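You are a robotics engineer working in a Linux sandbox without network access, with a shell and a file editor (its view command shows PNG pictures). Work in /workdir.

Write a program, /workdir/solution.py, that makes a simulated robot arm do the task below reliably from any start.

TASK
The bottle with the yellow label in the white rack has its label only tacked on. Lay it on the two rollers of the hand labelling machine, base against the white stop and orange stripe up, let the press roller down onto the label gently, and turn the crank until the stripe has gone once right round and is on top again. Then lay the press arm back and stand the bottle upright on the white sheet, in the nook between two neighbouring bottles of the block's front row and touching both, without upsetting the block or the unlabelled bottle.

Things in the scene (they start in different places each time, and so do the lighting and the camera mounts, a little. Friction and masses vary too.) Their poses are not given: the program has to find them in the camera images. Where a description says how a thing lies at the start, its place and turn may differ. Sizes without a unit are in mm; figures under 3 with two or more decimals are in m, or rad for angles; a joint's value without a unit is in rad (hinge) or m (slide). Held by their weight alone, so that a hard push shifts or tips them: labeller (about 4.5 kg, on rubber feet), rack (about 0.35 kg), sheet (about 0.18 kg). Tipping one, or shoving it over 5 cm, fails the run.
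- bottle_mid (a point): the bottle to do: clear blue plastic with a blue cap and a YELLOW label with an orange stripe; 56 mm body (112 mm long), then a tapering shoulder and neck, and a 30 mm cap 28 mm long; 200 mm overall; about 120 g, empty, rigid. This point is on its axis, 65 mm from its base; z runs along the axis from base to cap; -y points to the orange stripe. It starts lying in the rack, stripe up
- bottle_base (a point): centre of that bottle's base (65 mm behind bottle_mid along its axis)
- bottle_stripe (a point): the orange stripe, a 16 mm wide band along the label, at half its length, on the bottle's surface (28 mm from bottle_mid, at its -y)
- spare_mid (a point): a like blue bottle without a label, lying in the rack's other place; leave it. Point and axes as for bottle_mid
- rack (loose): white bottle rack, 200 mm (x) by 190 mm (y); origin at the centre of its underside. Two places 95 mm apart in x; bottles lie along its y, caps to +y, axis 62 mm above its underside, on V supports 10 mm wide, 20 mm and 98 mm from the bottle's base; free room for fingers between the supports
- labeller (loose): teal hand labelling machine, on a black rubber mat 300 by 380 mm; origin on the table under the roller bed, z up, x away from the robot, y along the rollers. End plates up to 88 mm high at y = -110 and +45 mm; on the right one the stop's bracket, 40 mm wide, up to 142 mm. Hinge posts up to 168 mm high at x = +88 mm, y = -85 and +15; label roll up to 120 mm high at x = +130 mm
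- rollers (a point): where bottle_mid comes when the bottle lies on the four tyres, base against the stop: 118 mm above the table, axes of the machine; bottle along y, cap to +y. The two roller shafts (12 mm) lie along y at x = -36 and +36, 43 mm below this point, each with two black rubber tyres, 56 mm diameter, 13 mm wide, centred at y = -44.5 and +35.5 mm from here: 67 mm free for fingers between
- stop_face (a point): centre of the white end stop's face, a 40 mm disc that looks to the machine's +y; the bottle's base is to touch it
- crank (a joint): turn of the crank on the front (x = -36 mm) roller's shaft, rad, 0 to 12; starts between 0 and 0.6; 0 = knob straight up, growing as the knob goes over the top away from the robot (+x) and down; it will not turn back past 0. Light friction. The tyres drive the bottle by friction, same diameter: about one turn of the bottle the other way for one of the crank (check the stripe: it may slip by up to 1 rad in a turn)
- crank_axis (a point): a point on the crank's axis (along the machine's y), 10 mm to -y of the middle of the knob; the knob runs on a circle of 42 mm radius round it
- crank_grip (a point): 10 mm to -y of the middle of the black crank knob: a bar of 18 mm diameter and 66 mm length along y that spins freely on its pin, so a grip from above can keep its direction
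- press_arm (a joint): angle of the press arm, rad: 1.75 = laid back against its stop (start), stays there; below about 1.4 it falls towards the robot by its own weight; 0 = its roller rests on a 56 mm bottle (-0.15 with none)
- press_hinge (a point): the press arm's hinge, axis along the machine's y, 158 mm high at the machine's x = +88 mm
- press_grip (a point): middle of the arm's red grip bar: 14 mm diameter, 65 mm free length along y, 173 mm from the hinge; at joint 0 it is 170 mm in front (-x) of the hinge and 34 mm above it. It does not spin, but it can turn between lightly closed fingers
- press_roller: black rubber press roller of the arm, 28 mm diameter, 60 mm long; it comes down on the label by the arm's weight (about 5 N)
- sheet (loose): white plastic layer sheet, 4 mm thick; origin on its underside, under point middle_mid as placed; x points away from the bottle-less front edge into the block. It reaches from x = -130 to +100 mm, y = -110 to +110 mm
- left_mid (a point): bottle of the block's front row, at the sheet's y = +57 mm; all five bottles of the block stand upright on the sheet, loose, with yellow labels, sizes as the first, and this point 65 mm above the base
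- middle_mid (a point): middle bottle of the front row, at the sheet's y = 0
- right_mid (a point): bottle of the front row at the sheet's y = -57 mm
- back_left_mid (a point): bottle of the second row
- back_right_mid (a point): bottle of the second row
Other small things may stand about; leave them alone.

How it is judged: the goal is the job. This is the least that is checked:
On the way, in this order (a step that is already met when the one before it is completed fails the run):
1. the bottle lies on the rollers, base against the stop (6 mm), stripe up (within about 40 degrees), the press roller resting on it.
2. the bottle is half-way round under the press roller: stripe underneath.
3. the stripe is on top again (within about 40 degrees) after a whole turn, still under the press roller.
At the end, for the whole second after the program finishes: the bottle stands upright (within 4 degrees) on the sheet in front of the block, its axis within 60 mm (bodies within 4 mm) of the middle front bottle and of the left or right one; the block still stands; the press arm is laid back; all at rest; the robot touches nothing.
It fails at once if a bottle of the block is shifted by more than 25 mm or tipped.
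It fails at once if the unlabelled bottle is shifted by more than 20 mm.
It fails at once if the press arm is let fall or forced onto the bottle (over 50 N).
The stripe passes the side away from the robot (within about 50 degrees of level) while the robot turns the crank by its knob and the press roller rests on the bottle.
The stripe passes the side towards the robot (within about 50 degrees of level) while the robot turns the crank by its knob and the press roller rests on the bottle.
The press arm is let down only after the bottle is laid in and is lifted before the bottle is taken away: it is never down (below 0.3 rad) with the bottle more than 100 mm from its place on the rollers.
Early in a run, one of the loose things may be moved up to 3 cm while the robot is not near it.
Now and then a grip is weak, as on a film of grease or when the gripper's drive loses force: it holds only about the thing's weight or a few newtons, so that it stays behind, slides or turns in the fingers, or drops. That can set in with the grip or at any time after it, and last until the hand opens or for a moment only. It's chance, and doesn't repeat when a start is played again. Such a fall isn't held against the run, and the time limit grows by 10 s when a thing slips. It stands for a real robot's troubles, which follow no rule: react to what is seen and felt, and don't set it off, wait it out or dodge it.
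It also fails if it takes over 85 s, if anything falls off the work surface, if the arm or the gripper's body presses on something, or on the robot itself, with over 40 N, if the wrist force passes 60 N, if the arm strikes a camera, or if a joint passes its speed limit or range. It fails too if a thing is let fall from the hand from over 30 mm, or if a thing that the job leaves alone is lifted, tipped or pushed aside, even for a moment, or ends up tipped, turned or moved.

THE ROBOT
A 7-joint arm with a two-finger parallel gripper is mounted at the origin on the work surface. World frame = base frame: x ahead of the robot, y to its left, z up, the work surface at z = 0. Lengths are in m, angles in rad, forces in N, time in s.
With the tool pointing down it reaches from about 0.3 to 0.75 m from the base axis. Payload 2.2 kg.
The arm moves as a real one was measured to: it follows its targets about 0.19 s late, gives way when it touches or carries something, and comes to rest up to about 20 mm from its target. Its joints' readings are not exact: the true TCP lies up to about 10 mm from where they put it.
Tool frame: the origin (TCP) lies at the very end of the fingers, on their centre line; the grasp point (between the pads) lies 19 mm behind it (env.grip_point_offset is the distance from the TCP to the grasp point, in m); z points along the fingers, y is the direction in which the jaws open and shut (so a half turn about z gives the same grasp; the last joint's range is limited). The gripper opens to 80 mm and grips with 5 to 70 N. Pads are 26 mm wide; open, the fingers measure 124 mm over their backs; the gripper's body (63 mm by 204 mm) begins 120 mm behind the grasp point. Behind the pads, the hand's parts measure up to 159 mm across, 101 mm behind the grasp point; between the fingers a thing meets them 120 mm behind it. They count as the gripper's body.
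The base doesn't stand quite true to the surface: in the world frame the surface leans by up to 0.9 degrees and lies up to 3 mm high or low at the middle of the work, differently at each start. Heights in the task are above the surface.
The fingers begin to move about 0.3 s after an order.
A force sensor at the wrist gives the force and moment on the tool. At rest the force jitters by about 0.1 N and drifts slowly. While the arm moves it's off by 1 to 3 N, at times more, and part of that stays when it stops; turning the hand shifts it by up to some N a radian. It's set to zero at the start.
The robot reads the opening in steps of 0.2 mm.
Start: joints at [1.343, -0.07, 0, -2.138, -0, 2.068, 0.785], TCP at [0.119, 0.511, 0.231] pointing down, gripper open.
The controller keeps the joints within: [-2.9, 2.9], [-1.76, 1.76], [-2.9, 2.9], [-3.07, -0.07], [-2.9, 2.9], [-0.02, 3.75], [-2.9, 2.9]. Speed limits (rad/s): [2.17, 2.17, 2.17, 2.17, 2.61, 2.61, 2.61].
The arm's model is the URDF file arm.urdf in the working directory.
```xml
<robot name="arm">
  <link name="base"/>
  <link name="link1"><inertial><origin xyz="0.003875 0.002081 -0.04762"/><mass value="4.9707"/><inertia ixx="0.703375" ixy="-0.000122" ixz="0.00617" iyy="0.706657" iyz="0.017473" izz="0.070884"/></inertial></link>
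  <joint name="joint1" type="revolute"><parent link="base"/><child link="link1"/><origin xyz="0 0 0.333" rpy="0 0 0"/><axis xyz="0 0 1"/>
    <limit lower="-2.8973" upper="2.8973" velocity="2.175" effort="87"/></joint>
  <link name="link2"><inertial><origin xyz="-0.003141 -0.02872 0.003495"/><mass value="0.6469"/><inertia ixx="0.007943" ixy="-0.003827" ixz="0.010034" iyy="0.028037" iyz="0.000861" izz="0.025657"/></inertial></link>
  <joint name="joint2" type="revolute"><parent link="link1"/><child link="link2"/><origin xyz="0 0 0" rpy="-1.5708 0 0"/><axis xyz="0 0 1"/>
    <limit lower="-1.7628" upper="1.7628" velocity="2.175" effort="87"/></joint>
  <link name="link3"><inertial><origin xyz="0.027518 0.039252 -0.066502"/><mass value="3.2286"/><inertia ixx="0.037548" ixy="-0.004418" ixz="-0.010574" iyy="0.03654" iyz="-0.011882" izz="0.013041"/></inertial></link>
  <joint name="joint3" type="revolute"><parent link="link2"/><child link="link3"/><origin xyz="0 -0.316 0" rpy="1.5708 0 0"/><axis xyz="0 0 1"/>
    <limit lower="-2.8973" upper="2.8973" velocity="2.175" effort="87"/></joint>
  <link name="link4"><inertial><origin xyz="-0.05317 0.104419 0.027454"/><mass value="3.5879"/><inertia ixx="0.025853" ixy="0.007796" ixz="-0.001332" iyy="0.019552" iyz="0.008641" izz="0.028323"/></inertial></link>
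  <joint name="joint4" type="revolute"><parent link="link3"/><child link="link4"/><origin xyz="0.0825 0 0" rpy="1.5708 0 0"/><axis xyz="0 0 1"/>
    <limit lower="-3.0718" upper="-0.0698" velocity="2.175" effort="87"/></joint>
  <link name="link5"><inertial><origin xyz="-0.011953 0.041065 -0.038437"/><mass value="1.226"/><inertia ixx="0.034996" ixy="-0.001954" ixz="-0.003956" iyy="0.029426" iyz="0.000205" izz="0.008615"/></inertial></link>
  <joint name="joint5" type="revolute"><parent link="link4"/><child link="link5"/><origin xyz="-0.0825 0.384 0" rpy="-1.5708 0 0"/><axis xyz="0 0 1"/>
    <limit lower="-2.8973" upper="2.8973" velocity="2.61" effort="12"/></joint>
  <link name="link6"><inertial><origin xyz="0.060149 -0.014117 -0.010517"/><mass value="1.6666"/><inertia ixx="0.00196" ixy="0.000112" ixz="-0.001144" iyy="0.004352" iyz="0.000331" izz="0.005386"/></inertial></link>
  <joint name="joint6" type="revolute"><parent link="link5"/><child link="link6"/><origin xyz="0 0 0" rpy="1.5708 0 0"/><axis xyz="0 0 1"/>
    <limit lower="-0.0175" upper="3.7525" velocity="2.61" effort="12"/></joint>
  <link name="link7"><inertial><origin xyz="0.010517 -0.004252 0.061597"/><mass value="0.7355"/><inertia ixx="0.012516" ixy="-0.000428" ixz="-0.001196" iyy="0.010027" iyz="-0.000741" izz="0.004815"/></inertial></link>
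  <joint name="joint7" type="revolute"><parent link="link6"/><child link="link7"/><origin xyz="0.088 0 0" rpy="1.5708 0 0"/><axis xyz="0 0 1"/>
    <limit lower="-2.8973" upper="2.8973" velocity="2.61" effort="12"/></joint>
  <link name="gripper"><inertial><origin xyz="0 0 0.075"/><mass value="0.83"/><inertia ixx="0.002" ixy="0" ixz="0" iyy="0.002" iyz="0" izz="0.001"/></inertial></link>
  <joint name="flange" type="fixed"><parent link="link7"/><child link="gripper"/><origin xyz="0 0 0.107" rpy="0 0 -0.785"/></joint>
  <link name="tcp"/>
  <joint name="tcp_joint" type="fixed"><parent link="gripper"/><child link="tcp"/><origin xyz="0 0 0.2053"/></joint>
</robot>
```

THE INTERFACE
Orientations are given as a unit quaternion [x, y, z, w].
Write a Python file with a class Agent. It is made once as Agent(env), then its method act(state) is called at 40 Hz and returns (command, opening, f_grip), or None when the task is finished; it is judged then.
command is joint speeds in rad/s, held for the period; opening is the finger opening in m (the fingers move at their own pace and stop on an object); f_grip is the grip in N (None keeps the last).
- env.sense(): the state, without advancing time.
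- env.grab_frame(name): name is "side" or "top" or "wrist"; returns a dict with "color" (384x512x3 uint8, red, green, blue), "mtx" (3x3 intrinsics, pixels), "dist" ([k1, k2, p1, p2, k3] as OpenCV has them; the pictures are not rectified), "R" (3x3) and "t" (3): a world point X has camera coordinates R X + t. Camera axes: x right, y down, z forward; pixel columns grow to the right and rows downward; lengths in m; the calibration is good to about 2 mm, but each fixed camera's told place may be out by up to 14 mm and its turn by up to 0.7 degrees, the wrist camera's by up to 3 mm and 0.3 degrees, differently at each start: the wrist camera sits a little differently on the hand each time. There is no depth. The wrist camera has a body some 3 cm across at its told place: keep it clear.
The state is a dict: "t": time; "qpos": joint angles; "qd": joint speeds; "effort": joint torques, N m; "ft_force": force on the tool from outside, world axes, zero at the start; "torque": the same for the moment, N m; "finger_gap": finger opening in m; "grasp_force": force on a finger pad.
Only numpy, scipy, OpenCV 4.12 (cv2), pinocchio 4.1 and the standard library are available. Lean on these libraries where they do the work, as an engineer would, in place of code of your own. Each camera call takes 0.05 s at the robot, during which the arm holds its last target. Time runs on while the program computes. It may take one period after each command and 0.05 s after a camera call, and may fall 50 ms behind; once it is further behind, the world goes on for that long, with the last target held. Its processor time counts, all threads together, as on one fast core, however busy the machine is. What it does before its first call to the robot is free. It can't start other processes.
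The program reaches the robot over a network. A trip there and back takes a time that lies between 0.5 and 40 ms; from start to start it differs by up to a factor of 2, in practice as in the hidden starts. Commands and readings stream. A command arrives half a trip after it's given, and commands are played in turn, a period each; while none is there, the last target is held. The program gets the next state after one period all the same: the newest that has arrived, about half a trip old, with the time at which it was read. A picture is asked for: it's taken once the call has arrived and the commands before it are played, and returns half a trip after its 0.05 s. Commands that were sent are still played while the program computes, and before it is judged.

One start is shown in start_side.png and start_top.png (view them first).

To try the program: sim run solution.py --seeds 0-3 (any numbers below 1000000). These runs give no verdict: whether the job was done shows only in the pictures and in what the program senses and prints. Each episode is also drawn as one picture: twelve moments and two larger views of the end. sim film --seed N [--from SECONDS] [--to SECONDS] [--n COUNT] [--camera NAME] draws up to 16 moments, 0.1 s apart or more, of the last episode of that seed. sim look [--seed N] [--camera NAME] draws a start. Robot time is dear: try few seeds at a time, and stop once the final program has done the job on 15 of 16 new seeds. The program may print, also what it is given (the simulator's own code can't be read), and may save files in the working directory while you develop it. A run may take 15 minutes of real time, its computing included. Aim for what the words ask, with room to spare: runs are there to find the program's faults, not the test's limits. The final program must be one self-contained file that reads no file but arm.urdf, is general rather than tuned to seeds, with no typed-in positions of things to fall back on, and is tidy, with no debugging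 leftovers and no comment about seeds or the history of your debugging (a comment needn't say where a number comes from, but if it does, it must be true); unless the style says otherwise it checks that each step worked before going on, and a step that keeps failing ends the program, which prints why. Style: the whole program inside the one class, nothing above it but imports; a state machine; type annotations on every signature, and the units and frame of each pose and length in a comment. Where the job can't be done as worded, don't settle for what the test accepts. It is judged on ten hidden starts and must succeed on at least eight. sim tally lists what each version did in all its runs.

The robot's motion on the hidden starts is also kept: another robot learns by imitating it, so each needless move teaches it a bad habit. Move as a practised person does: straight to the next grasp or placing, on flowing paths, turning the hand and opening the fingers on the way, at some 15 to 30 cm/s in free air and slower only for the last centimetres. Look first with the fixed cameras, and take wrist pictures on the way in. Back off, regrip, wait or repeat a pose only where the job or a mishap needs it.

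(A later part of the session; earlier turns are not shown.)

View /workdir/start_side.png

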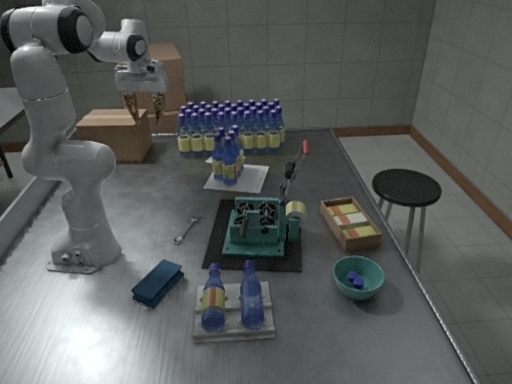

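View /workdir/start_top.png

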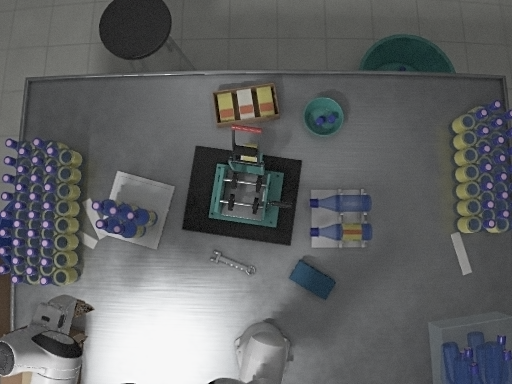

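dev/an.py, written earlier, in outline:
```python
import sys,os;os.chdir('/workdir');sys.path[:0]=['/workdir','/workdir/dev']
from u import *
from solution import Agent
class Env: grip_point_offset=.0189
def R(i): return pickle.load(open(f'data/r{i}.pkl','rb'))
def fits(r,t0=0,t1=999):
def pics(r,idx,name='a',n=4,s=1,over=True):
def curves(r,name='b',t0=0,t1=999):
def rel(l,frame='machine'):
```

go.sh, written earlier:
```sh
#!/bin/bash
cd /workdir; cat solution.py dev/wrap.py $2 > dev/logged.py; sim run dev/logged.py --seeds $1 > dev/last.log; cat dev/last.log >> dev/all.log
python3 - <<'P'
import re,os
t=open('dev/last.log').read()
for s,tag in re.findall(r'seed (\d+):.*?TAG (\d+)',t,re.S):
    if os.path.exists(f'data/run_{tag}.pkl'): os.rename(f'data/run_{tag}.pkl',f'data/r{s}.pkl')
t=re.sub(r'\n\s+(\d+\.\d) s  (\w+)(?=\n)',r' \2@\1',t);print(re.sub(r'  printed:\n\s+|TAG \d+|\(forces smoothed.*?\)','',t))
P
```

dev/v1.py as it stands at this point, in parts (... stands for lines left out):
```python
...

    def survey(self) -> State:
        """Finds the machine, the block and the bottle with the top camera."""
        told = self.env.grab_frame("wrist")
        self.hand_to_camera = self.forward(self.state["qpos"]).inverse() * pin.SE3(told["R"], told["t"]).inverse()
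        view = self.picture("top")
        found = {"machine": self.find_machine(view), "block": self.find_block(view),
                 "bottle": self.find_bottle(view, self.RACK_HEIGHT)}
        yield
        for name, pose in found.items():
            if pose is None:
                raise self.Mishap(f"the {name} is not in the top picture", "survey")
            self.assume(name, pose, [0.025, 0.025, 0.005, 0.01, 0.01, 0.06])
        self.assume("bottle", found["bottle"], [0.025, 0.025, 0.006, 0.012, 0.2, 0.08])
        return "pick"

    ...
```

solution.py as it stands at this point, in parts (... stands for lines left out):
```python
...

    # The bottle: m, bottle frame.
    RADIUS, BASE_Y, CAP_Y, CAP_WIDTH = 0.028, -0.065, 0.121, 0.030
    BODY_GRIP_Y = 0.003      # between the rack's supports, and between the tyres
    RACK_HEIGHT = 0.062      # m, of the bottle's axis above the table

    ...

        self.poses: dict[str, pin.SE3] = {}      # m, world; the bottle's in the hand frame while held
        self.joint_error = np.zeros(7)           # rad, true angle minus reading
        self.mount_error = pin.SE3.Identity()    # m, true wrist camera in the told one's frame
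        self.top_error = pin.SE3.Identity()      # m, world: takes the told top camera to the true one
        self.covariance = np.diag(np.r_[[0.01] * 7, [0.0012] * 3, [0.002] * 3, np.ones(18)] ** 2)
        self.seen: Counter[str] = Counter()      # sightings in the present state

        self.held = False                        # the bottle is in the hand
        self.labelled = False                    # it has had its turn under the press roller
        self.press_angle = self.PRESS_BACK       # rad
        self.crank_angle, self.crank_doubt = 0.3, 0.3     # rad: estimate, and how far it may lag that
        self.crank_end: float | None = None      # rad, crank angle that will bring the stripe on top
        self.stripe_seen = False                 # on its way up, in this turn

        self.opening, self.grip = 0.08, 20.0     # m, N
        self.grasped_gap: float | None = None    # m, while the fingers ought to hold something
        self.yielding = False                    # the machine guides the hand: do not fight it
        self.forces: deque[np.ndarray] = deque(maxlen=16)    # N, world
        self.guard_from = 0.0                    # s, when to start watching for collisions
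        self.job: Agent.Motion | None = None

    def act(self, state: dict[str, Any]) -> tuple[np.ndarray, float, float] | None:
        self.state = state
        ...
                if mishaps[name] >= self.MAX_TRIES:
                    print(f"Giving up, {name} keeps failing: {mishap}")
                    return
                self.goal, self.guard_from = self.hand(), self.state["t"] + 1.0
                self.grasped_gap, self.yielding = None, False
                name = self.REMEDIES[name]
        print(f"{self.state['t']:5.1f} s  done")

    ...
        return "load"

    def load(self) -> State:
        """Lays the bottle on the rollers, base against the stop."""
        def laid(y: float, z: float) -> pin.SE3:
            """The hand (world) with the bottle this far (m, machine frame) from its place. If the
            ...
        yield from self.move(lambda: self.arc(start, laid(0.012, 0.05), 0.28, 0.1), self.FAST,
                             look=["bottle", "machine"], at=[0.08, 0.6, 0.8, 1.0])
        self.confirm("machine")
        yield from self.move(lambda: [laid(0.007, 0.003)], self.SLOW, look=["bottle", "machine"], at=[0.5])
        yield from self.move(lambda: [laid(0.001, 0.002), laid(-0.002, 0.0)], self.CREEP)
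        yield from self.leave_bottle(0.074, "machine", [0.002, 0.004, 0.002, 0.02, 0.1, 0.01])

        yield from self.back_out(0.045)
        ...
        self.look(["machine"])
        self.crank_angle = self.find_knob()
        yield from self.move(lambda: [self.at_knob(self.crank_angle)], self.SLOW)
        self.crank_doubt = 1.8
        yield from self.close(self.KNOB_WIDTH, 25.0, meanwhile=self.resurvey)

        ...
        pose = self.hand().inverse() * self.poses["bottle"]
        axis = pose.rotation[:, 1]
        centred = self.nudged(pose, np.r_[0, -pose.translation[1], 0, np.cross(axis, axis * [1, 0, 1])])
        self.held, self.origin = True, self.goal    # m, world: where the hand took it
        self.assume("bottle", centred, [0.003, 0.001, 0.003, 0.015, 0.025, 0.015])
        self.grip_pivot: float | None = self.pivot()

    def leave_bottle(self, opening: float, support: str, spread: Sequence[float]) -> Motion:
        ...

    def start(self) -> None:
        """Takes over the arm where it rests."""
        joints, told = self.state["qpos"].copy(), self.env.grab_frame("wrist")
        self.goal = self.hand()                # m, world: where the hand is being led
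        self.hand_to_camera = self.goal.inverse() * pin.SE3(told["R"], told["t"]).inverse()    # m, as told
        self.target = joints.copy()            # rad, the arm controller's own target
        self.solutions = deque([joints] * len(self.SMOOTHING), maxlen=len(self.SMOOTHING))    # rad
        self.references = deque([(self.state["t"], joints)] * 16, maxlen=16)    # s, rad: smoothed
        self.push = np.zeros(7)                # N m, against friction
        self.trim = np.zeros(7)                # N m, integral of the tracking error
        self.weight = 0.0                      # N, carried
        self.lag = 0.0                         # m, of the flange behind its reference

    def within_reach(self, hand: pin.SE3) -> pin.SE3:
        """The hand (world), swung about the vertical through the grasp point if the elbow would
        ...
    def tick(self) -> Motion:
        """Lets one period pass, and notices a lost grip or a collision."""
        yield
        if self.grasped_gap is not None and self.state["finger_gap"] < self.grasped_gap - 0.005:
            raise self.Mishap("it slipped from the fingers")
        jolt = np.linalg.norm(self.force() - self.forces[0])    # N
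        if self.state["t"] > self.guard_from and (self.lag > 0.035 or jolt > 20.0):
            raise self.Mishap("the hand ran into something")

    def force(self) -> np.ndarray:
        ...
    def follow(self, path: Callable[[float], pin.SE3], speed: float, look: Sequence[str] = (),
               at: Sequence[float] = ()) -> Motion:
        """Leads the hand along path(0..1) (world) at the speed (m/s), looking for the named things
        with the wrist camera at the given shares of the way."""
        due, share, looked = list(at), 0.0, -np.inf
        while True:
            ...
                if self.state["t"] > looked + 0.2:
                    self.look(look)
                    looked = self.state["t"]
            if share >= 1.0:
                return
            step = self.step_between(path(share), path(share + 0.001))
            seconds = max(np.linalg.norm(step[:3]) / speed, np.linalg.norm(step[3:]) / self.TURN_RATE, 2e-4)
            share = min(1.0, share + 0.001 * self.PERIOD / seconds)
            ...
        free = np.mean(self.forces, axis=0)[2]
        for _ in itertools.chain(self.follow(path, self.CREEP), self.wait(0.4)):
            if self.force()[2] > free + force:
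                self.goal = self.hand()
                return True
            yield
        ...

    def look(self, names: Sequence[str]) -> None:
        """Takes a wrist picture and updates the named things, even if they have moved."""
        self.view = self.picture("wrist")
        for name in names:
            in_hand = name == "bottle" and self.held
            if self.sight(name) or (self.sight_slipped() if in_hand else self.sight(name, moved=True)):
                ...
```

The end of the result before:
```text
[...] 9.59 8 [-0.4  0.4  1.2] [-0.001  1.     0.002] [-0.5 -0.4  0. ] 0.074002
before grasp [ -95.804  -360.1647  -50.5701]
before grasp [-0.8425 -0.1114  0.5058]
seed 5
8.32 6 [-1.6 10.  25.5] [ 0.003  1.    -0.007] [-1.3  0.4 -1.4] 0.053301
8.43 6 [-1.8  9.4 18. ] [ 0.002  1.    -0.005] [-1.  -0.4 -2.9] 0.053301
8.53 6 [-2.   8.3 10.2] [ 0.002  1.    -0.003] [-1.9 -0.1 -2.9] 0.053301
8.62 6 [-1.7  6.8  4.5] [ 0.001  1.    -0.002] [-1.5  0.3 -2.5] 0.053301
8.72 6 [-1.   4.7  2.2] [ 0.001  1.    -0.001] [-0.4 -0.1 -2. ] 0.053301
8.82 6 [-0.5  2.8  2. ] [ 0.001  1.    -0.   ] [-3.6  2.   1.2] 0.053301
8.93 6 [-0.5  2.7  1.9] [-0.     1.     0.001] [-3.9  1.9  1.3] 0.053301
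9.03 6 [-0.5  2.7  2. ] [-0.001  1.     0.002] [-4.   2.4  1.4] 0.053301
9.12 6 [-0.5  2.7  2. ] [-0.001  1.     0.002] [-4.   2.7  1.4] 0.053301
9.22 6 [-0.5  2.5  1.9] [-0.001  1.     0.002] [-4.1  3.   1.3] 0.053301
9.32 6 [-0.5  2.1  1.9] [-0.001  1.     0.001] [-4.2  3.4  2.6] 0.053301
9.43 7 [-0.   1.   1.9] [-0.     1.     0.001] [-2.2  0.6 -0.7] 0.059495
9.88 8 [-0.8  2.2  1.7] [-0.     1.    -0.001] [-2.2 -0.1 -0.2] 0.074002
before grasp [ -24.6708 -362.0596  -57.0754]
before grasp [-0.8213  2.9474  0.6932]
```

View /workdir/pics/a.png

View /workdir/pics/b.png

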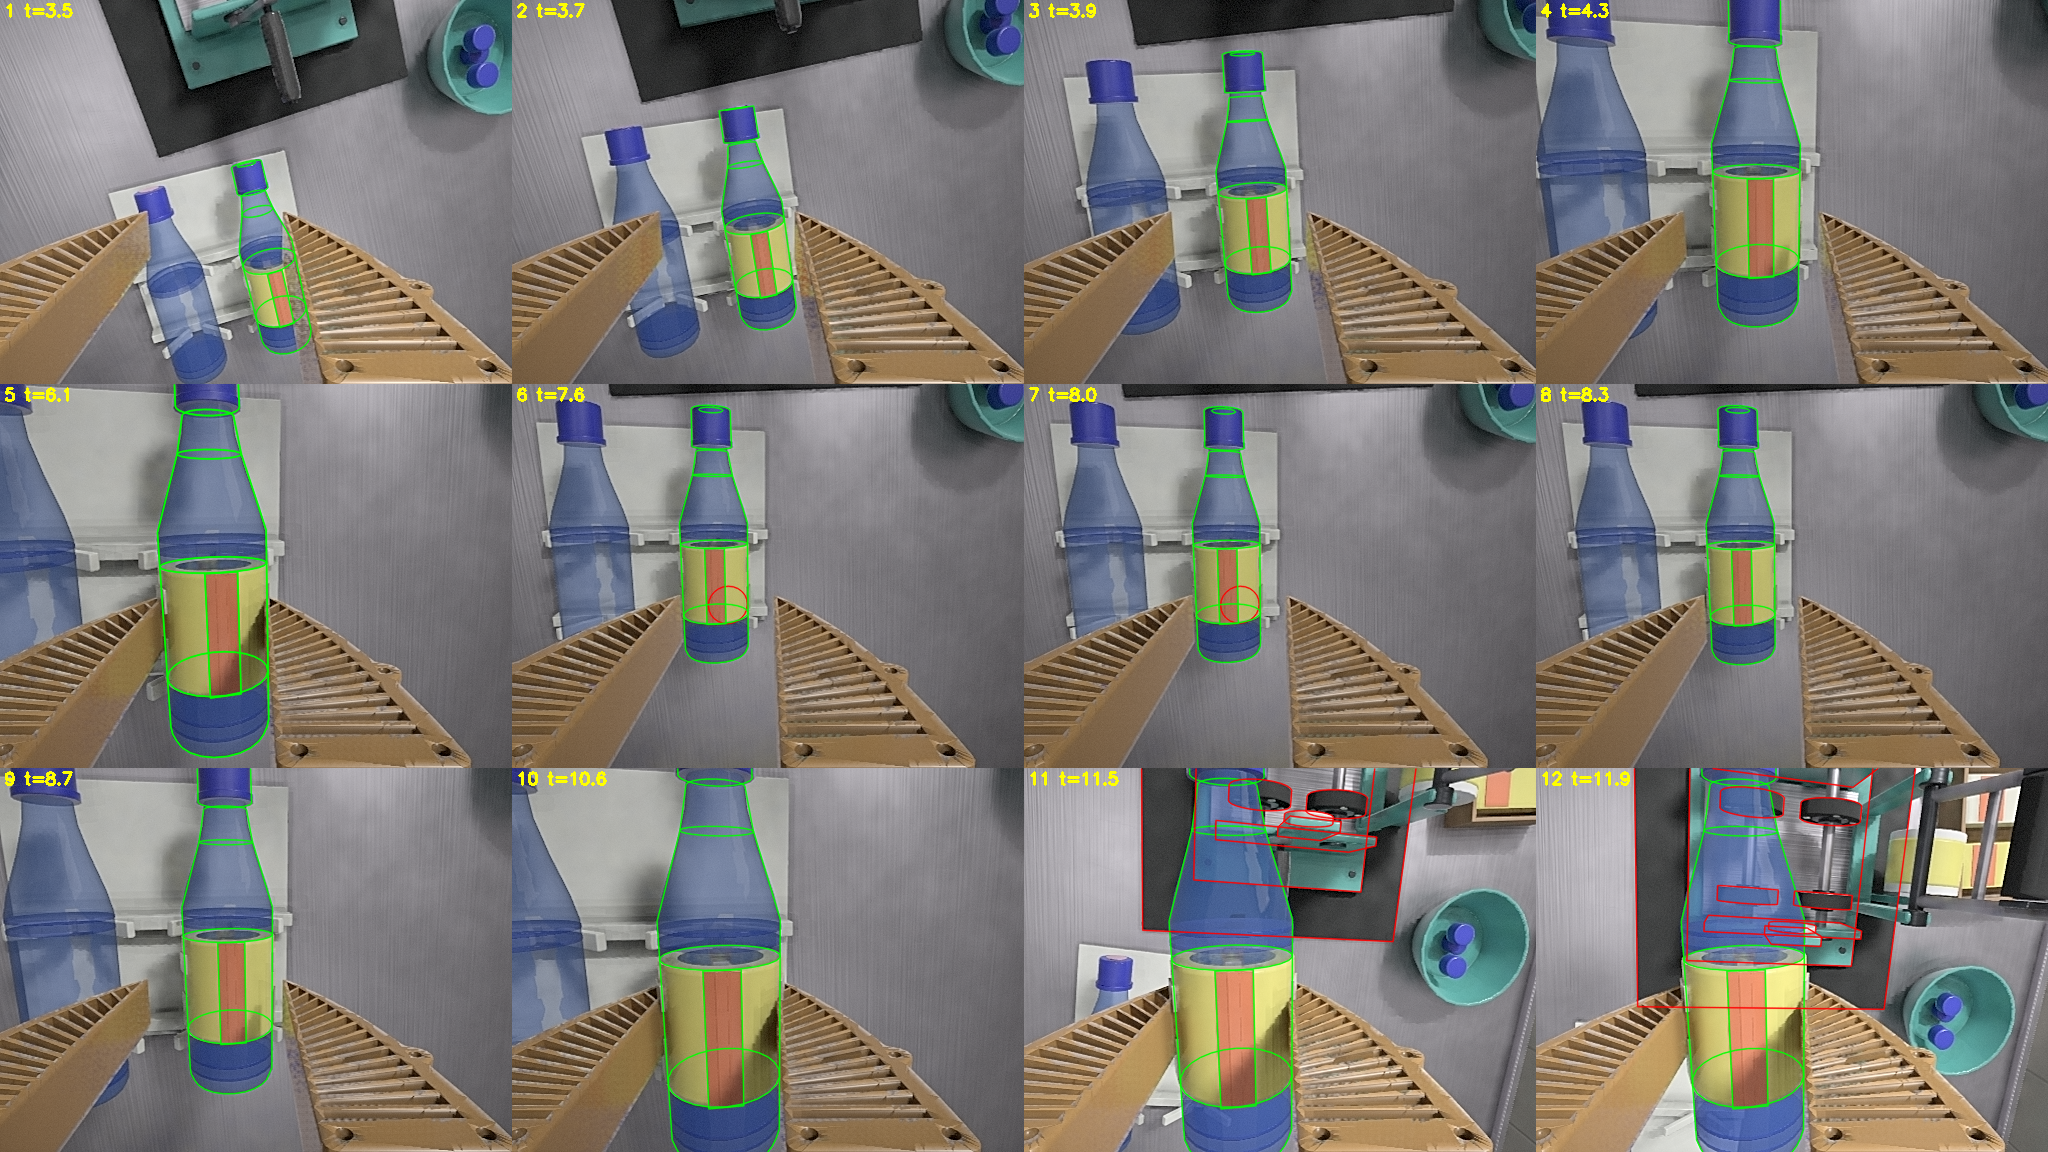

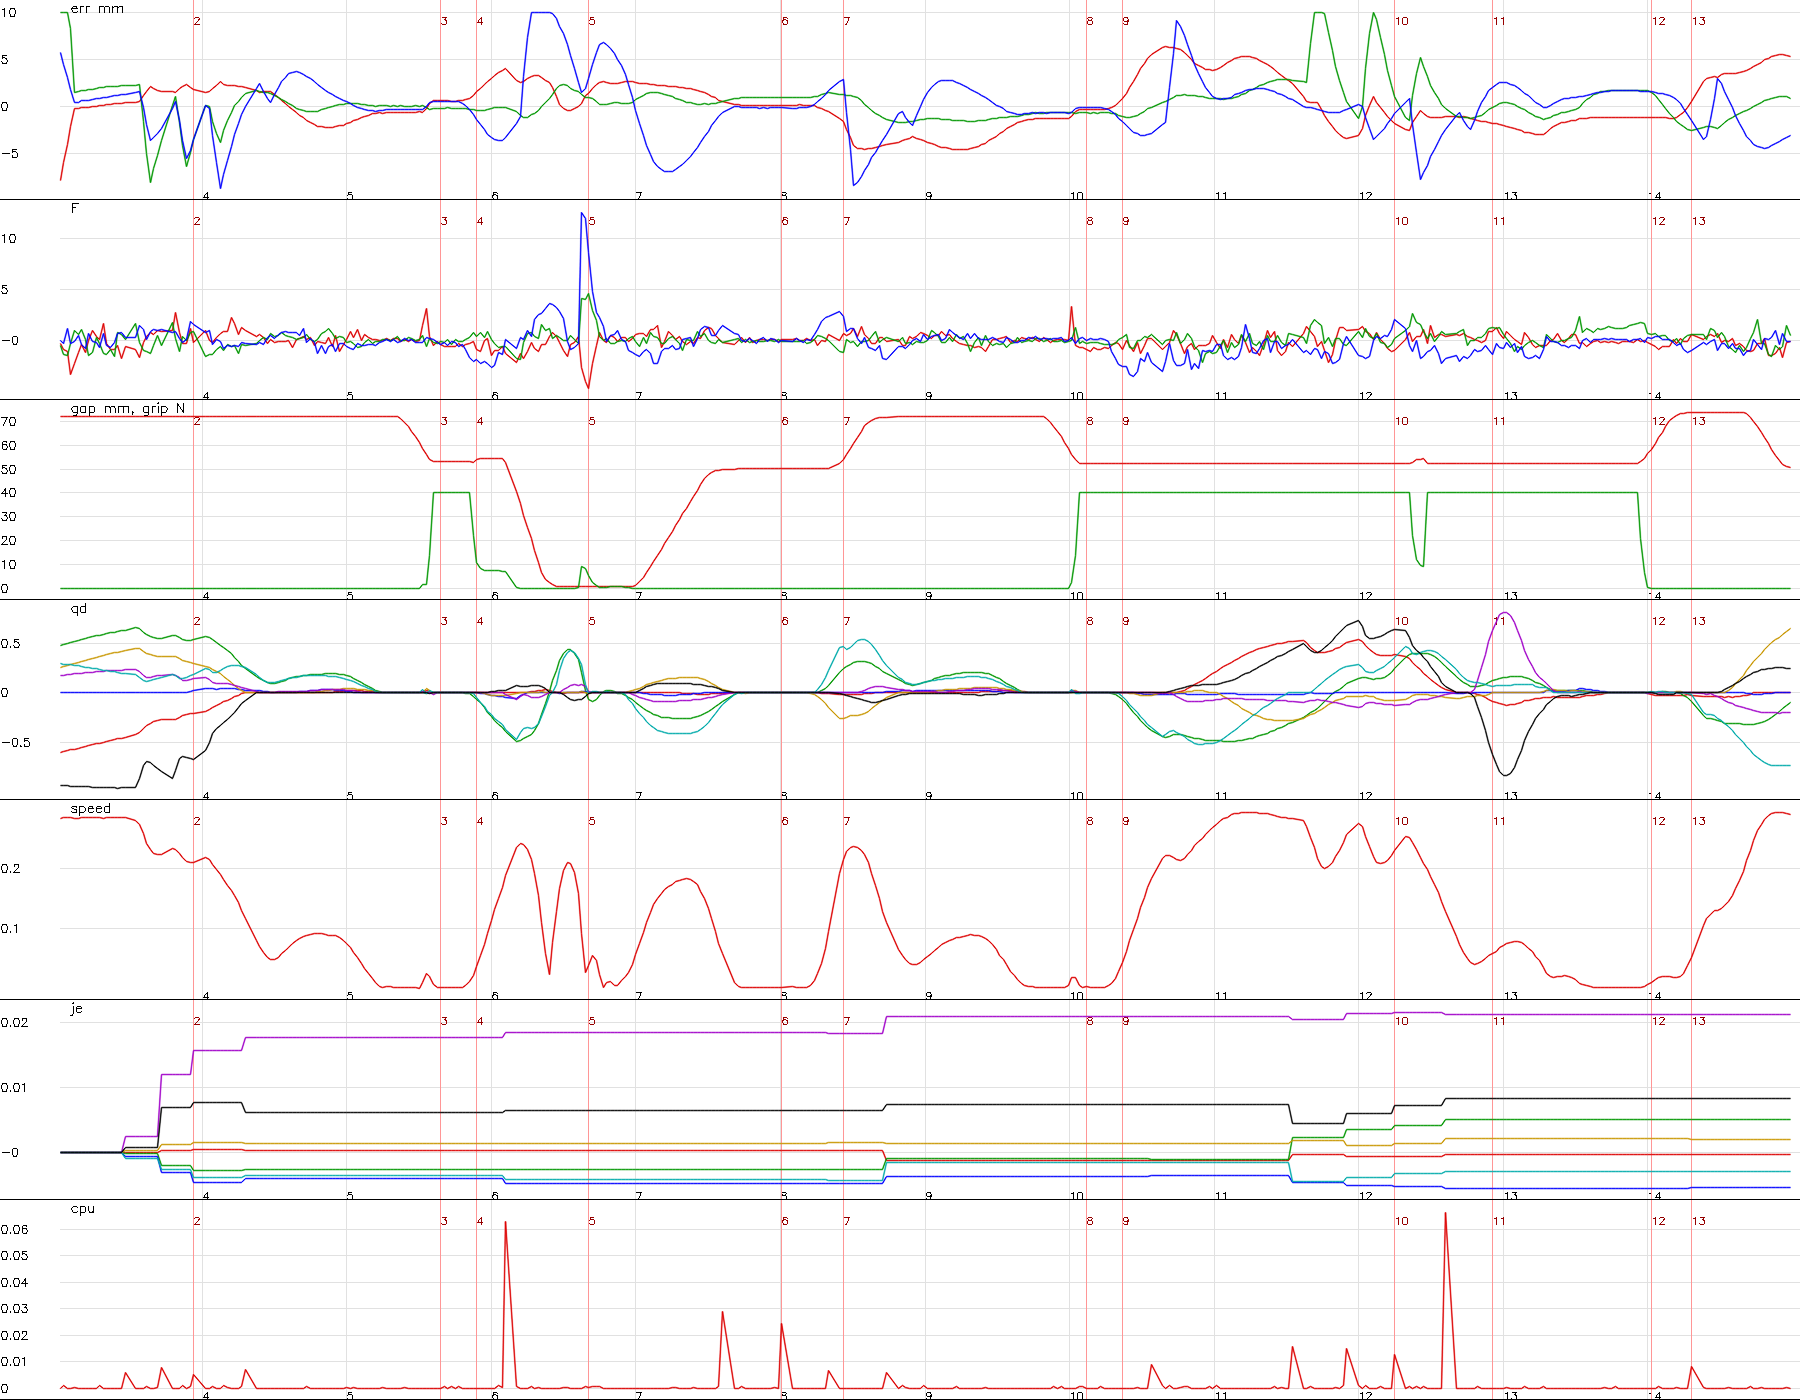

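```bash
cd /workdir && python3 - <<'P'
s=open('solution.py').read()
def rep(a,b,n=1):
    global s
    assert s.count(a)==n,(a,s.count(a));s=s.replace(a,b)
rep('''                self.goal, self.guard_from = self.hand(), self.state["t"] + 1.0
                self.grasped_gap, self.yielding = None, False
''','''                self.grasped_gap, self.yielding, self.guard_from = None, False, self.state["t"] + 1.0
''')
rep('''        yield from self.move(lambda: [laid(0.007, 0.003)], self.SLOW, look=["bottle", "machine"], at=[0.5])
        yield from self.move(lambda: [laid(0.001, 0.002), laid(-0.002, 0.0)], self.CREEP)
''','''        yield from self.move(lambda: [laid(0.01, 0.012), laid(0.004, 0.008)], self.SLOW,
                             look=["bottle", "machine"], at=[0.4])
        yield from self.move(lambda: [laid(-0.003, 0.007), laid(-0.003, 0.007), laid(-0.002, 0.001)], self.CREEP)
''')
rep('''"""Lays the bottle on the rollers, base against the stop."""''','''"""Lays the bottle on the rollers. It meets the stop first, for it would not slide on the tyres."""''')
rep("BODY_GRIP_Y = 0.003      # between the rack's supports, and between the tyres","BODY_GRIP_Y = 0.008      # near its balance point; between the rack's supports and between the tyres")
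rep("self.crank_doubt = 1.8","self.crank_doubt = 2.4")
rep('''        joints, told = self.state["qpos"].copy(), self.env.grab_frame("wrist")
        self.goal = self.hand()                # m, world: where the hand is being led
        self.hand_to_camera = self.goal.inverse() * pin.SE3(told["R"], told["t"]).inverse()    # m, as told
        self.target = joints.copy()            # rad, the arm controller's own target
        self.solutions = deque([joints] * len(self.SMOOTHING), maxlen=len(self.SMOOTHING))    # rad
        self.references = deque([(self.state["t"], joints)] * 16, maxlen=16)    # s, rad: smoothed
        self.push = np.zeros(7)                # N m, against friction
        self.trim = np.zeros(7)                # N m, integral of the tracking error
        self.weight = 0.0                      # N, carried
        self.lag = 0.0                         # m, of the flange behind its reference
''','''        told = self.env.grab_frame("wrist")
        self.hand_to_camera = self.hand().inverse() * pin.SE3(told["R"], told["t"]).inverse()
        self.target = self.state["qpos"].copy()
        self.halt()

    def halt(self) -> None:
        """Drops what is left of the motion: the hand is to stay where it is."""
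        self.goal, joints = self.hand(), self.state["qpos"].copy()
        self.solutions.extend([joints] * self.solutions.maxlen)
        self.references.extend([(self.state["t"], joints)] * self.references.maxlen)
''')
rep('''        self.opening, self.grip = 0.08, 20.0     # m, N
        self.grasped_gap: float | None = None    # m, while the fingers ought to hold something
''','''        self.goal = pin.SE3.Identity()           # m, world: where the hand is being led
        self.solutions: deque[np.ndarray] = deque(maxlen=len(self.SMOOTHING))    # rad, for the last goals
        self.references: deque[tuple[float, np.ndarray]] = deque(maxlen=16)      # s, rad: smoothed
        self.target = np.zeros(7)                # rad, the arm controller's own target
        self.push = np.zeros(7)                  # N m, against friction
        self.trim = np.zeros(7)                  # N m, integral of the tracking error
        self.weight = 0.0                        # N, carried
        self.lag = 0.0                           # m, of the flange behind its reference

        self.opening, self.grip = 0.08, 20.0     # m, N
        self.grasped_gap: float | None = None    # m, while the fingers ought to hold something
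        self.loosened = False                    # the grip has been felt to give since the last picture
''')
rep('''        self.held = False                        # the bottle is in the hand
''','''        self.held = False                        # the bottle is in the hand
        self.origin = pin.SE3.Identity()         # m, world: where the hand took it
        self.grip_pivot: float | None = None     # rad, its angle between the pads then
''')
rep('''        self.held, self.origin = True, self.goal    # m, world: where the hand took it
''','''        self.held, self.origin = True, self.goal
''')
rep("        self.grip_pivot: float | None = self.pivot()","        self.grip_pivot = self.pivot()")
rep('''        self.mount_error = pin.SE3.Identity()    # m, true''','''        self.hand_to_camera = pin.SE3.Identity()    # m, hand frame: the wrist camera as told
        self.mount_error = pin.SE3.Identity()    # m, true''')
rep('''        self.seen: Counter[str] = Counter()      # sightings in the present state
''','''        self.view: Agent.View | None = None      # the last wrist picture
        self.seen: Counter[str] = Counter()      # sightings in the present state
''')
rep('''        self.job: Agent.Motion | None = None
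''','''        self.state: dict[str, Any] = {}          # the robot's last readings
        self.job: Agent.Motion | None = None
''')
rep('''        if self.grasped_gap is not None and self.state["finger_gap"] < self.grasped_gap - 0.005:
            raise self.Mishap("it slipped from the fingers")
''','''        if self.grasped_gap is not None:
            self.loosened |= self.state["grasp_force"] < 0.6 * self.grip
            if self.state["finger_gap"] < self.grasped_gap - 0.005:
                raise self.Mishap("it slipped from the fingers")
''')
rep('''            raise self.Mishap("the hand ran into something")''','''            self.halt()
            raise self.Mishap("the hand ran into something")''')
rep('''                self.goal = self.hand()
                return True''','''                self.halt()
                return True''')
rep('''            if share >= 1.0:
                return
''','''            if self.held and self.loosened and self.state["t"] > looked + 0.2:
                self.look(["bottle"])
                looked = self.state["t"]
            if share >= 1.0:
                return
''')
rep('''        self.view = self.picture("wrist")
        for name''','''        self.view, self.loosened = self.picture("wrist"), False
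        for name''')
rep('''with the wrist camera at the given shares of the way."""''','''with the wrist camera at the given shares of the way, and at the held bottle if the grip gives."""''')
open('solution.py','w').write(s)
P
cat > dev/inj1.py <<'P'

_B2=Agent
class Agent(_B2):
    # dev only: skips the labelling and weakens the cap grip (first from the start, then in mid swing)
    n=0;t0=None;weak=False
    def lower_press(s):
        s.labelled=True;yield;return 'fetch'
    def take_bottle(s,w,f):
        yield from super().take_bottle(w,f)
        if w<.04: s.n+=1;s.t0=s.state['t']
    def act(s,st):
        r=super().act(st)
        if r is None: return r
        if r[1]>0: s.t0=None
        if s.t0 and ((s.n==1) or (s.n==2 and st['t']>s.t0+.9)): return r[0],r[1],5.
        return r
P
cd dev; python3 -c "
from an import *
r=R(4);L=[l for l in r['L'] if 28<l['t']<38.5];t=[l['t'] for l in L]
T=[fk(l['qpos'])[1].T@l['torque'] for l in L];F=[fk(l['qpos'])[1].T@l['ft_force'] for l in L]
plot(t,[('torque hand',T),('force hand',F),('gap',[l['finger_gap'] for l in L])],'b',H=300)
for s in range(1,6): print([(round(f['share'],2),f['count']) for f in R(s)['FIT'] if f['name']=='bottle' and f['count']<70 and f['v']>10])
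"; ./go.sh 6 dev/inj1.py
```

```text
[(0.52, 36), (0.5, 35), (0.62, 42), (0.61, 41), (0.6, 40), (0.5, 34), (0.51, 35)]
[(0.68, 50), (0.68, 50), (0.67, 49), (0.65, 49), (0.59, 44), (0.61, 46), (0.63, 47)]
[(0.63, 39), (0.6, 37), (0.65, 40), (0.59, 37), (0.58, 36), (0.6, 38), (0.59, 37)]
[(0.62, 43), (0.64, 44), (0.65, 45), (0.64, 47), (0.61, 44), (0.64, 46), (0.64, 46)]
[(0.66, 50), (0.65, 48), (0.69, 53), (0.67, 53), (0.59, 47), (0.6, 47), (0.57, 44)]
seed 6: ran (41.06 s, 0.2 s of it while the program computed)
  peaks : {'wrist_N': 8.92, 'joint_speed': 0.52}
  printed: survey@0.0
     pick@0.2 load@5.3 lower_press@9.6 fetch@9.6 stand@12.5
     13.3 s  stand: the bottle has turned in the fingers recover@13.3
     16.7 s  recover: the bottle is not in the wrist picture scan_table@16.7 recover@18.2 pick@19.0 load@21.4 fetch@24.0 stand@27.0
     28.1 s  stand: the bottle has turned in the fingers recover@28.1 set_down@28.7 recover@32.9 regrip@33.5 stand@36.8 check@38.7
     39.6 s  gaps to the neighbours: 0.5 and 1.2 mm done@39.6
seed 6 drawn, picture: /workdir/pics/film_34_6.png
1 run
```

View /workdir/pics/b.png

```bash
cd /workdir/dev && python3 -c "
from an import *; r=R(6); fits(r,12,40); 
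idx=[i for i,v in enumerate(r['V']) if 12<v['t']<20]; pics(r,idx[:20],'a'); idx=[i for i,v in enumerate(r['V']) if 27.4<v['t']<40]; pics(r,idx[::max(1,len(idx)//16)][:20],'c'); curves(r,'d',7,40)"
```

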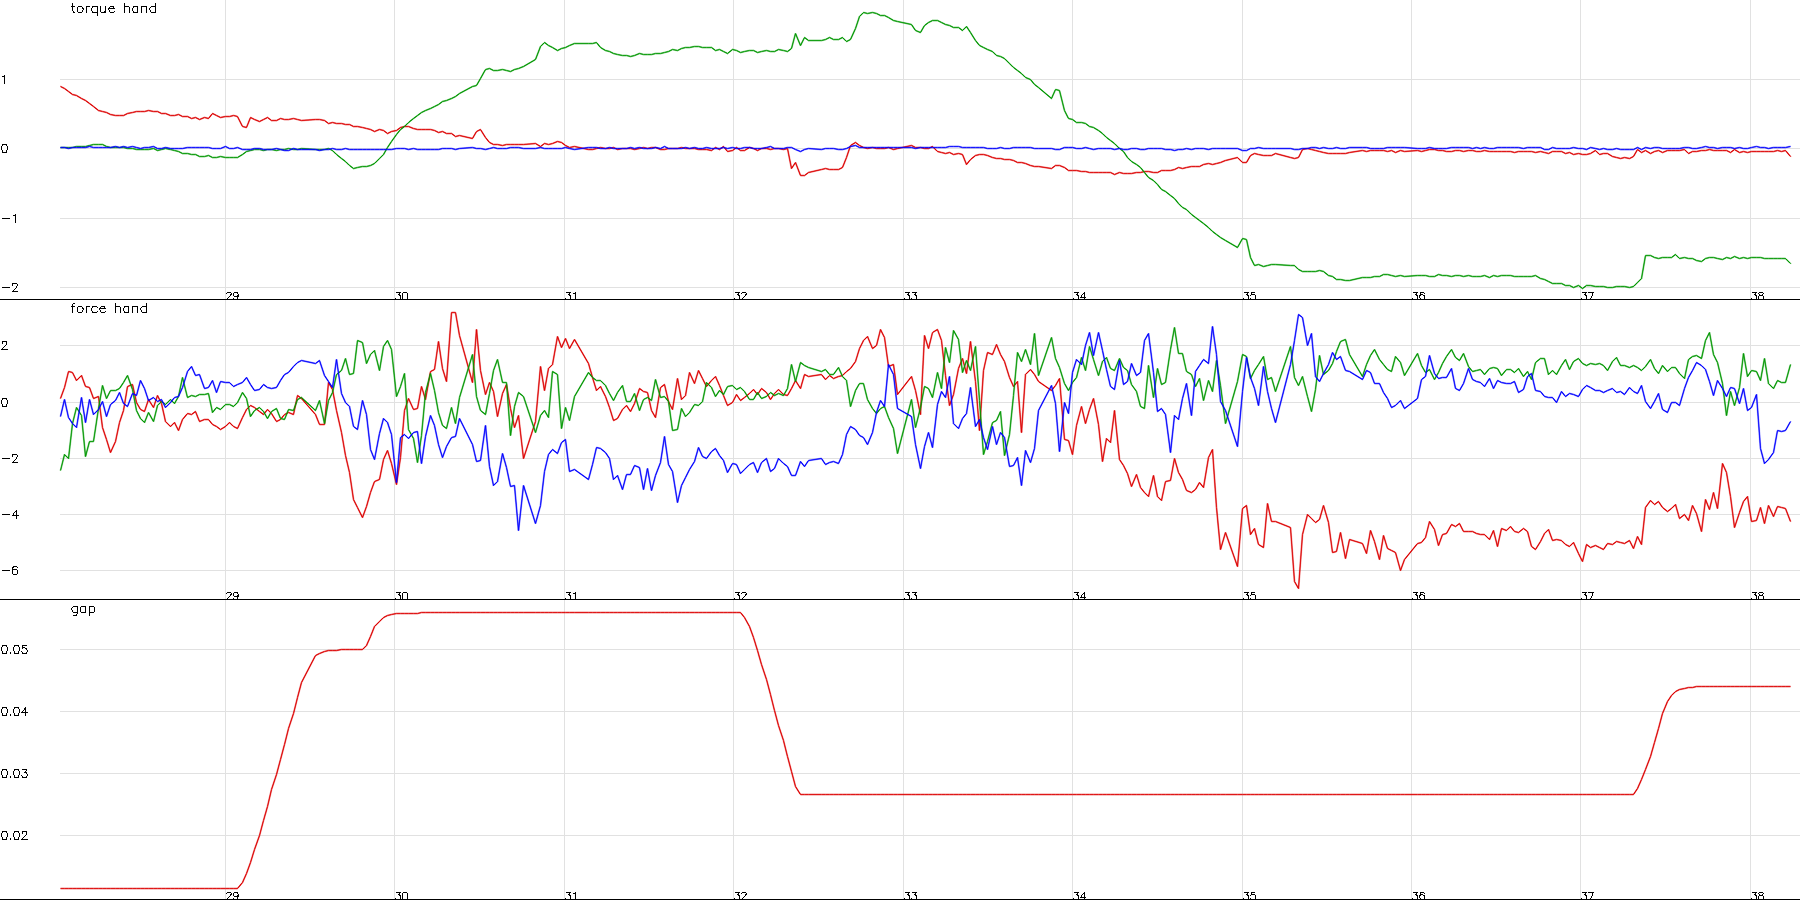

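```text
13 12.54 s10 bottle H sh 0.60 n  36 [-1.  -0.3  1.5] [ 0.   0.1 -0. ] chi 0 sd [1.2 0.8 1.6 0.7 0.4 0.6]
14 12.75 s10 bottle H sh 0.67 n  58 [-0.4 -0.1  1. ] [ 0.  0. -0.] chi 0 sd [0.8 0.5 1.2 0.6 0.3 0.5]
15 12.97 s10 bottle H sh 0.38 n  31 [ 0.2  0.2 -0.5] [-0.   0.3  0. ] chi 1 sd [0.9 0.5 1.3 0.6 0.4 0.6]
15 12.97 s10 bottle H sh 0.61 n  47 [-0.9  1.7  1.1] [ 0.3 -0.2  0.3] chi 1 sd [1.1 0.7 1.6 0.6 0.3 0.6]
16 13.07 s11 bottle H sh 0.36 n  27 [ 0.6  0.5 -1.3] [-0.   0.4 -0. ] chi 1 sd [1.1 0.7 1.7 0.6 0.4 0.6]
16 13.07 s11 bottle H sh 0.43 n  36 [ 5.1  1.3 -7.2] [0.8 1.8 0.8] chi 3 sd [1.3 1.2 1.8 0.7 0.5 0.7]
17 13.28 s11 bottle H sh 0.35 n  26 [-1.  -0.  -0.8] [0.  0.3 0. ] chi 2 sd [1.2 0.8 1.8 0.6 0.4 0.6]
17 13.28 s11 bottle H sh 0.53 n  34 [ 5.3  0.6 -6. ] [0.1 1.  0.1] chi 1 sd [1.2 1.2 1.6 0.7 0.4 0.7]
18 16.71 s13 machine  sh 0.55 n 148 [-0.3  0.7  0.3] [-0.  0.  0.] chi 2 sd [0.2 0.4 0.3 0.1 0.1 0.1]
18 16.71 s13 part     sh 0.38 n   5 [-3.8 -1.3  0. ] [ 0. -0. -0.] chi 1 sd [2.1 2.4 0.1 0.  0.  0. ]
18 16.71 s13 bottle   sh 0.30 n  60 [-0.  13.9  0.7] [ 3.   3.  -1.6] chi 2 sd [0.5 2.1 1.1 0.5 0.9 0.2]
19 16.71 s13 bottle   sh 0.86 n  48 [-0.9  1.7  0.9] [-0.  -0.   1.4] chi 0 sd [1.3 2.1 6.9 0.3 0.3 1. ]
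20 18.59 s14 machine  sh 0.73 n 296 [ 0.7 -0.2 -0.2] [ 0. -0.  0.] chi 3 sd [0.1 0.1 0.3 0.1 0.1 0.1]
20 18.59 s14 part     sh 0.33 n   8 [ 1.2 -1.6 -0. ] [0. 0. 0.] chi 0 sd [0.5 0.8 0.1 0.  0.  0. ]
20 18.59 s14 bottle   sh 0.91 n 172 [ 0.9 -0.7  4.2] [-2.4  0.4  2.7] chi 0 sd [0.2 0.3 0.8 0.8 0.5 0.2]
21 18.99 s14 machine  sh 0.77 n 285 [ 0.4 -0.1 -0.2] [ 0. -0.  0.] chi 1 sd [0.1 0.1 0.3 0.1 0.1 0.1]
21 18.99 s14 part     sh 0.35 n   8 [-0.5 -0.1 -0. ] [ 0. -0. -0.] chi 0 sd [0.5 0.6 0.1 0.  0.  0. ]
21 18.99 s14 bottle   sh 0.91 n 172 [ 1.  -0.7  4.3] [-2.4  0.4  2.7] chi 0 sd [0.2 0.3 0.9 0.8 0.5 0.2]
22 19.47 s15 bottle   sh 0.89 n 171 [-0.2  0.1 -0.2] [ 0.  -1.6  0.1] chi 0 sd [0.1 0.3 1.  0.7 0.4 0.2]
23 19.68 s15 bottle   sh 0.90 n 206 [ 0.2 -0.3  0.1] [-0.3 -0.1  0. ] chi 1 sd [0.1 0.2 0.6 0.4 0.3 0.1]
24 20.05 s16 bottle   sh 0.83 n 238 [-0.   0.1  0.4] [-0.  -0.1  0. ] chi 0 sd [0.1 0.2 0.3 0.2 0.2 0.1]
25 21.65 s18 bottle H sh 0.63 n 167 [ 0.1 -0.3 -0.7] [ 0.1 -0.7  0.2] chi 0 sd [0.2 0.1 0.3 0.8 0.2 0.1]
25 21.65 s18 machineH sh 0.77 n 137 [-0.2  0.7  0.5] [ 0. -0.  0.] chi 3 sd [0.1 0.1 0.3 0.1 0.1 0.1]
26 21.86 s18 bottle H sh 0.63 n 167 [-0. -0.  0.] [ 0.1  0.  -0. ] chi 0 sd [0.2 0.1 0.3 0.8 0.2 0.1]
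26 21.86 s18 machineH sh 0.80 n 157 [0.  0.5 0.1] [ 0. -0.  0.] chi 1 sd [0.1 0.2 0.2 0.1 0.1 0.1]
27 22.26 s19 bottle H sh 0.61 n 162 [-0.1 -0.   0.1] [ 0.1 -0.   0. ] chi 0 sd [0.2 0.1 0.3 0.8 0.2 0.1]
27 22.26 s19 machineH sh 0.80 n 171 [-0.1  0.2  0.1] [0. 0. 0.] chi 1 sd [0.1 0.1 0.3 0.1 0.1 0.1]
28 24.01 s21 bottle   sh 0.59 n 188 [-0.6  0.5 -0.2] [-0.3  4.2  0. ] chi 1 sd [0.1 0.2 0.3 0.2 2.5 0.1]
29 24.94 s22 machine  sh 0.75 n 210 [-0.1 -0.5 -0.2] [ 0.  0. -0.] chi 2 sd [0.1 0.3 0.3 0.1 0.1 0.1]
29 24.94 s22 bottle   sh 0.66 n 130 [-0.3  0.7  0.9] [-0.   5.1 -0.1] chi 1 sd [0.2 0.6 0.6 0.3 4.3 0.1]
30 25.24 s22 machine  sh 0.67 n 219 [-0.  -0.1 -0.2] [ 0.  0. -0.] chi 0 sd [0.1 0.3 0.3 0.1 0.1 0.1]
30 25.24 s22 bottle   sh 0.70 n 145 [-0.1  0.2 -0.1] [-0.   2.8  0. ] chi 1 sd [0.2 0.6 0.5 0.2 3.  0.1]
31 25.57 s23 bottle   sh 0.70 n 135 [-0.  -0.1  0.5] [-0.1  0.4  0. ] chi 1 sd [0.2 0.6 0.3 0.2 2.2 0.1]
32 26.98 s24 bottle H sh 0.56 n  34 [-2.1 -0.7  1. ] [ 0.1 -0.3  0.1] chi 1 sd [1.1 0.7 1.6 0.7 0.4 0.6]
33 27.50 s25 bottle H sh 0.47 n  27 [0.5 0.1 0.4] [-0.1  0.4 -0. ] chi 1 sd [1.  0.7 1.5 0.7 0.4 0.6]
34 27.93 s25 bottle H sh 0.35 n  29 [1.4 0.  1.5] [-0.1  1.1  0.1] chi 5 sd [1.  0.7 1.5 0.6 0.4 0.6]
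34 27.93 s25 bottle H sh 0.51 n  40 [-1.9  1.6 -1.4] [ 0.3 -1.   0.3] chi 1 sd [1.1 0.9 1.5 0.6 0.4 0.7]
35 28.15 s25 bottle H sh 0.21 n  17 [-0.   0.8  0.6] [-0.  -0.1  0. ] chi 1 sd [1.2 0.9 1.7 0.6 0.5 0.7]
35 28.15 s25 bottle H sh 0.58 n  87 [ 0.8  4.9 -0.5] [-2.2  1.   0.3] chi 12 sd [0.3 0.3 1.5 0.2 0.3 0.8]
36 28.71 s25 bottle H sh 0.21 n  33 [0.3 0.1 0.1] [-0.   0.9 -0.1] chi 3 sd [0.6 0.4 1.4 0.2 0.3 0.8]
36 28.71 s25 bottle H sh 0.63 n 103 [ 2.1  0.7 -2.6] [ 0.7  0.8 -0.2] chi 1 sd [0.3 0.3 1.3 0.3 0.3 0.8]
37 28.71 s26 bottle H sh 0.63 n 104 [-0.1  0.1 -0.3] [ 0.  -0.1  0. ] chi 0 sd [0.3 0.2 1.  0.3 0.2 0.8]
38 28.93 s26 bottle H sh 0.58 n  95 [ 1.   0.1 -0.4] [0.  0.5 0.1] chi 2 sd [0.2 0.2 0.9 0.3 0.2 0.8]
39 29.14 s26 bottle H sh 0.55 n  94 [ 1.7 -0.1 -0.6] [0.  0.8 0. ] chi 5 sd [0.2 0.2 0.9 0.3 0.2 0.8]
40 29.29 s27 bottle H sh 0.58 n  95 [-0.7  0.1  0.1] [-0.  -0.5  0.1] chi 1 sd [0.3 0.2 0.9 0.3 0.2 0.8]
41 29.49 s27 bottle H sh 0.64 n 107 [-0.3  0.1 -0.2] [ 0.  -0.2  0.1] chi 0 sd [0.3 0.2 0.9 0.3 0.2 0.8]
42 29.70 s27 bottle H sh 0.65 n 107 [-0.   0.1 -0.3] [ 0. -0.  0.] chi 0 sd [0.2 0.2 0.9 0.3 0.2 0.8]
43 29.93 s27 bottle H sh 0.60 n 101 [ 0.7  0.  -0.3] [0.  0.3 0. ] chi 1 sd [0.2 0.2 0.9 0.3 0.2 0.7]
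44 30.15 s27 bottle H sh 0.59 n 100 [ 0.6 -0.1 -0.3] [ 0.1  0.2 -0. ] chi 1 sd [0.2 0.2 0.9 0.3 0.2 0.7]
45 30.36 s27 bottle H sh 0.59 n 100 [ 0.2 -0.3  0.1] [ 0.1  0.1 -0.1] chi 1 sd [0.3 0.2 0.9 0.3 0.2 0.7]
46 30.58 s27 bottle H sh 0.61 n 103 [-0.1 -0.1  0.2] [ 0. -0. -0.] chi 0 sd [0.3 0.2 0.9 0.3 0.2 0.7]
47 30.81 s27 bottle H sh 0.62 n 105 [-0.2 -0.1  0. ] [ 0.  -0.1 -0. ] chi 0 sd [0.2 0.2 0.9 0.3 0.2 0.7]
48 30.89 s28 bottle H sh 0.64 n 106 [-0.7 -0.   0.4] [ 0.  -0.3  0.1] chi 1 sd [0.3 0.2 0.9 0.3 0.2 0.7]
49 31.12 s28 bottle H sh 0.67 n 111 [-0.2 -0.   0.2] [-0.  -0.1  0. ] chi 0 sd [0.2 0.2 0.9 0.3 0.2 0.7]
50 31.32 s29 bottle H sh 0.63 n 106 [ 0.4 -0.   0. ] [ 0.   0.2 -0. ] chi 0 sd [0.2 0.2 0.9 0.3 0.2 0.7]
51 31.52 s29 bottle H sh 0.67 n 113 [ 0.2 -0.   0.4] [-0.   0.2 -0. ] chi 0 sd [0.2 0.2 0.9 0.3 0.2 0.7]
52 31.73 s29 bottle H sh 0.69 n 116 [-0.1 -0.   0.6] [-0.  0.  0.] chi 0 sd [0.2 0.2 0.9 0.3 0.2 0.7]
53 31.95 s29 bottle H sh 0.70 n 119 [-0.3  0.1  0.4] [-0.  -0.1  0. ] chi 0 sd [0.2 0.2 0.9 0.3 0.2 0.7]
54 33.51 s30 machine  sh 0.82 n  79 [-0.1 -0.3  0.3] [-0. -0.  0.] chi 1 sd [0.3 0.4 0.4 0.1 0.1 0.1]
54 33.51 s30 block    sh 1.00 n  63 [6.5 1.2 7.8] [-0.2  0.  -0.4] chi 4 sd [1.7 1.8 1.  0.4 0.5 0.2]
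54 33.51 s30 part     sh 1.00 n  22 [1.9 0.9 0. ] [-0.  0.  0.] chi 0 sd [0.3 0.3 0.1 0.  0.  0. ]
55 35.21 s31 block    sh 1.00 n  77 [-0.2 -1.7 -1.3] [-0.   0.2  0.1] chi 4 sd [1.4 1.  0.6 0.3 0.4 0.2]
55 35.21 s31 bottle   sh 0.61 n  63 [ 0.5 -0.  -1.1] [ 0.3  0.2 -1.6] chi 2 sd [0.5 0.4 1.1 0.2 0.2 6.5]
56 35.51 s32 block    sh 1.00 n  78 [ 0.1 -0.3 -0.1] [0.1 0.  0. ] chi 1 sd [0.8 0.7 0.5 0.2 0.2 0.2]
56 35.51 s32 bottle   sh 0.52 n  68 [ 0.  -0.1 -0.3] [ 0.  -0.1 -1. ] chi 0 sd [0.4 0.3 0.9 0.1 0.1 4.3]
57 37.03 s33 bottle H sh 0.57 n  36 [ 0.8 -0.4 -0.1] [0.1 0.4 0.1] chi 0 sd [1.2 0.7 1.5 0.6 0.4 0.6]
57 37.03 s33 block  H sh 1.00 n  95 [ 0.1 -0.2  0.3] [ 0.1  0.1 -0. ] chi 1 sd [0.6 0.5 0.3 0.1 0.2 0.2]
58 37.44 s33 bottle H sh 0.56 n  35 [ 0.1 -0.2  0.1] [0.  0.1 0.1] chi 0 sd [1.1 0.6 1.3 0.6 0.4 0.6]
58 37.44 s33 block  H sh 1.00 n  99 [ 0.2 -0.2  0.1] [0. 0. 0.] chi 1 sd [0.6 0.5 0.3 0.1 0.1 0.1]
59 39.57 s35 block    sh 1.00 n  82 [ 0.2 -0.2 -0.1] [ 0.  0. -0.] chi 0 sd [0.6 0.5 0.4 0.1 0.1 0.1]
59 39.57 s35 part     sh 1.00 n  21 [ 0.1 -0.5  0. ] [0. 0. 0.] chi 0 sd [0.3 0.3 0.1 0.  0.  0. ]
59 39.57 s35 part     sh 1.00 n  19 [ 0.1 -0.3  0. ] [0. 0. 0.] chi 0 sd [0.4 0.4 0.1 0.  0.  0. ]
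59 39.57 s35 part     sh 1.00 n  17 [ 0.3 -0.3 -0. ] [0. 0. 0.] chi 0 sd [0.4 0.4 0.1 0.  0.  0. ]
59 39.57 s35 part     sh 1.00 n  16 [ 0.3 -0.3  0. ] [0. 0. 0.] chi 0 sd [0.5 0.5 0.1 0.  0.  0. ]
59 39.57 s35 part     sh 1.00 n  16 [ 0.2 -0.4 -0. ] [ 0. -0.  0.] chi 0 sd [0.5 0.5 0.1 0.  0.  0. ]
59 39.57 s35 part     sh 1.00 n  14 [ 0.2 -0.2 -0. ] [0. 0. 0.] chi 0 sd [0.6 0.6 0.1 0.  0.  0. ]
```

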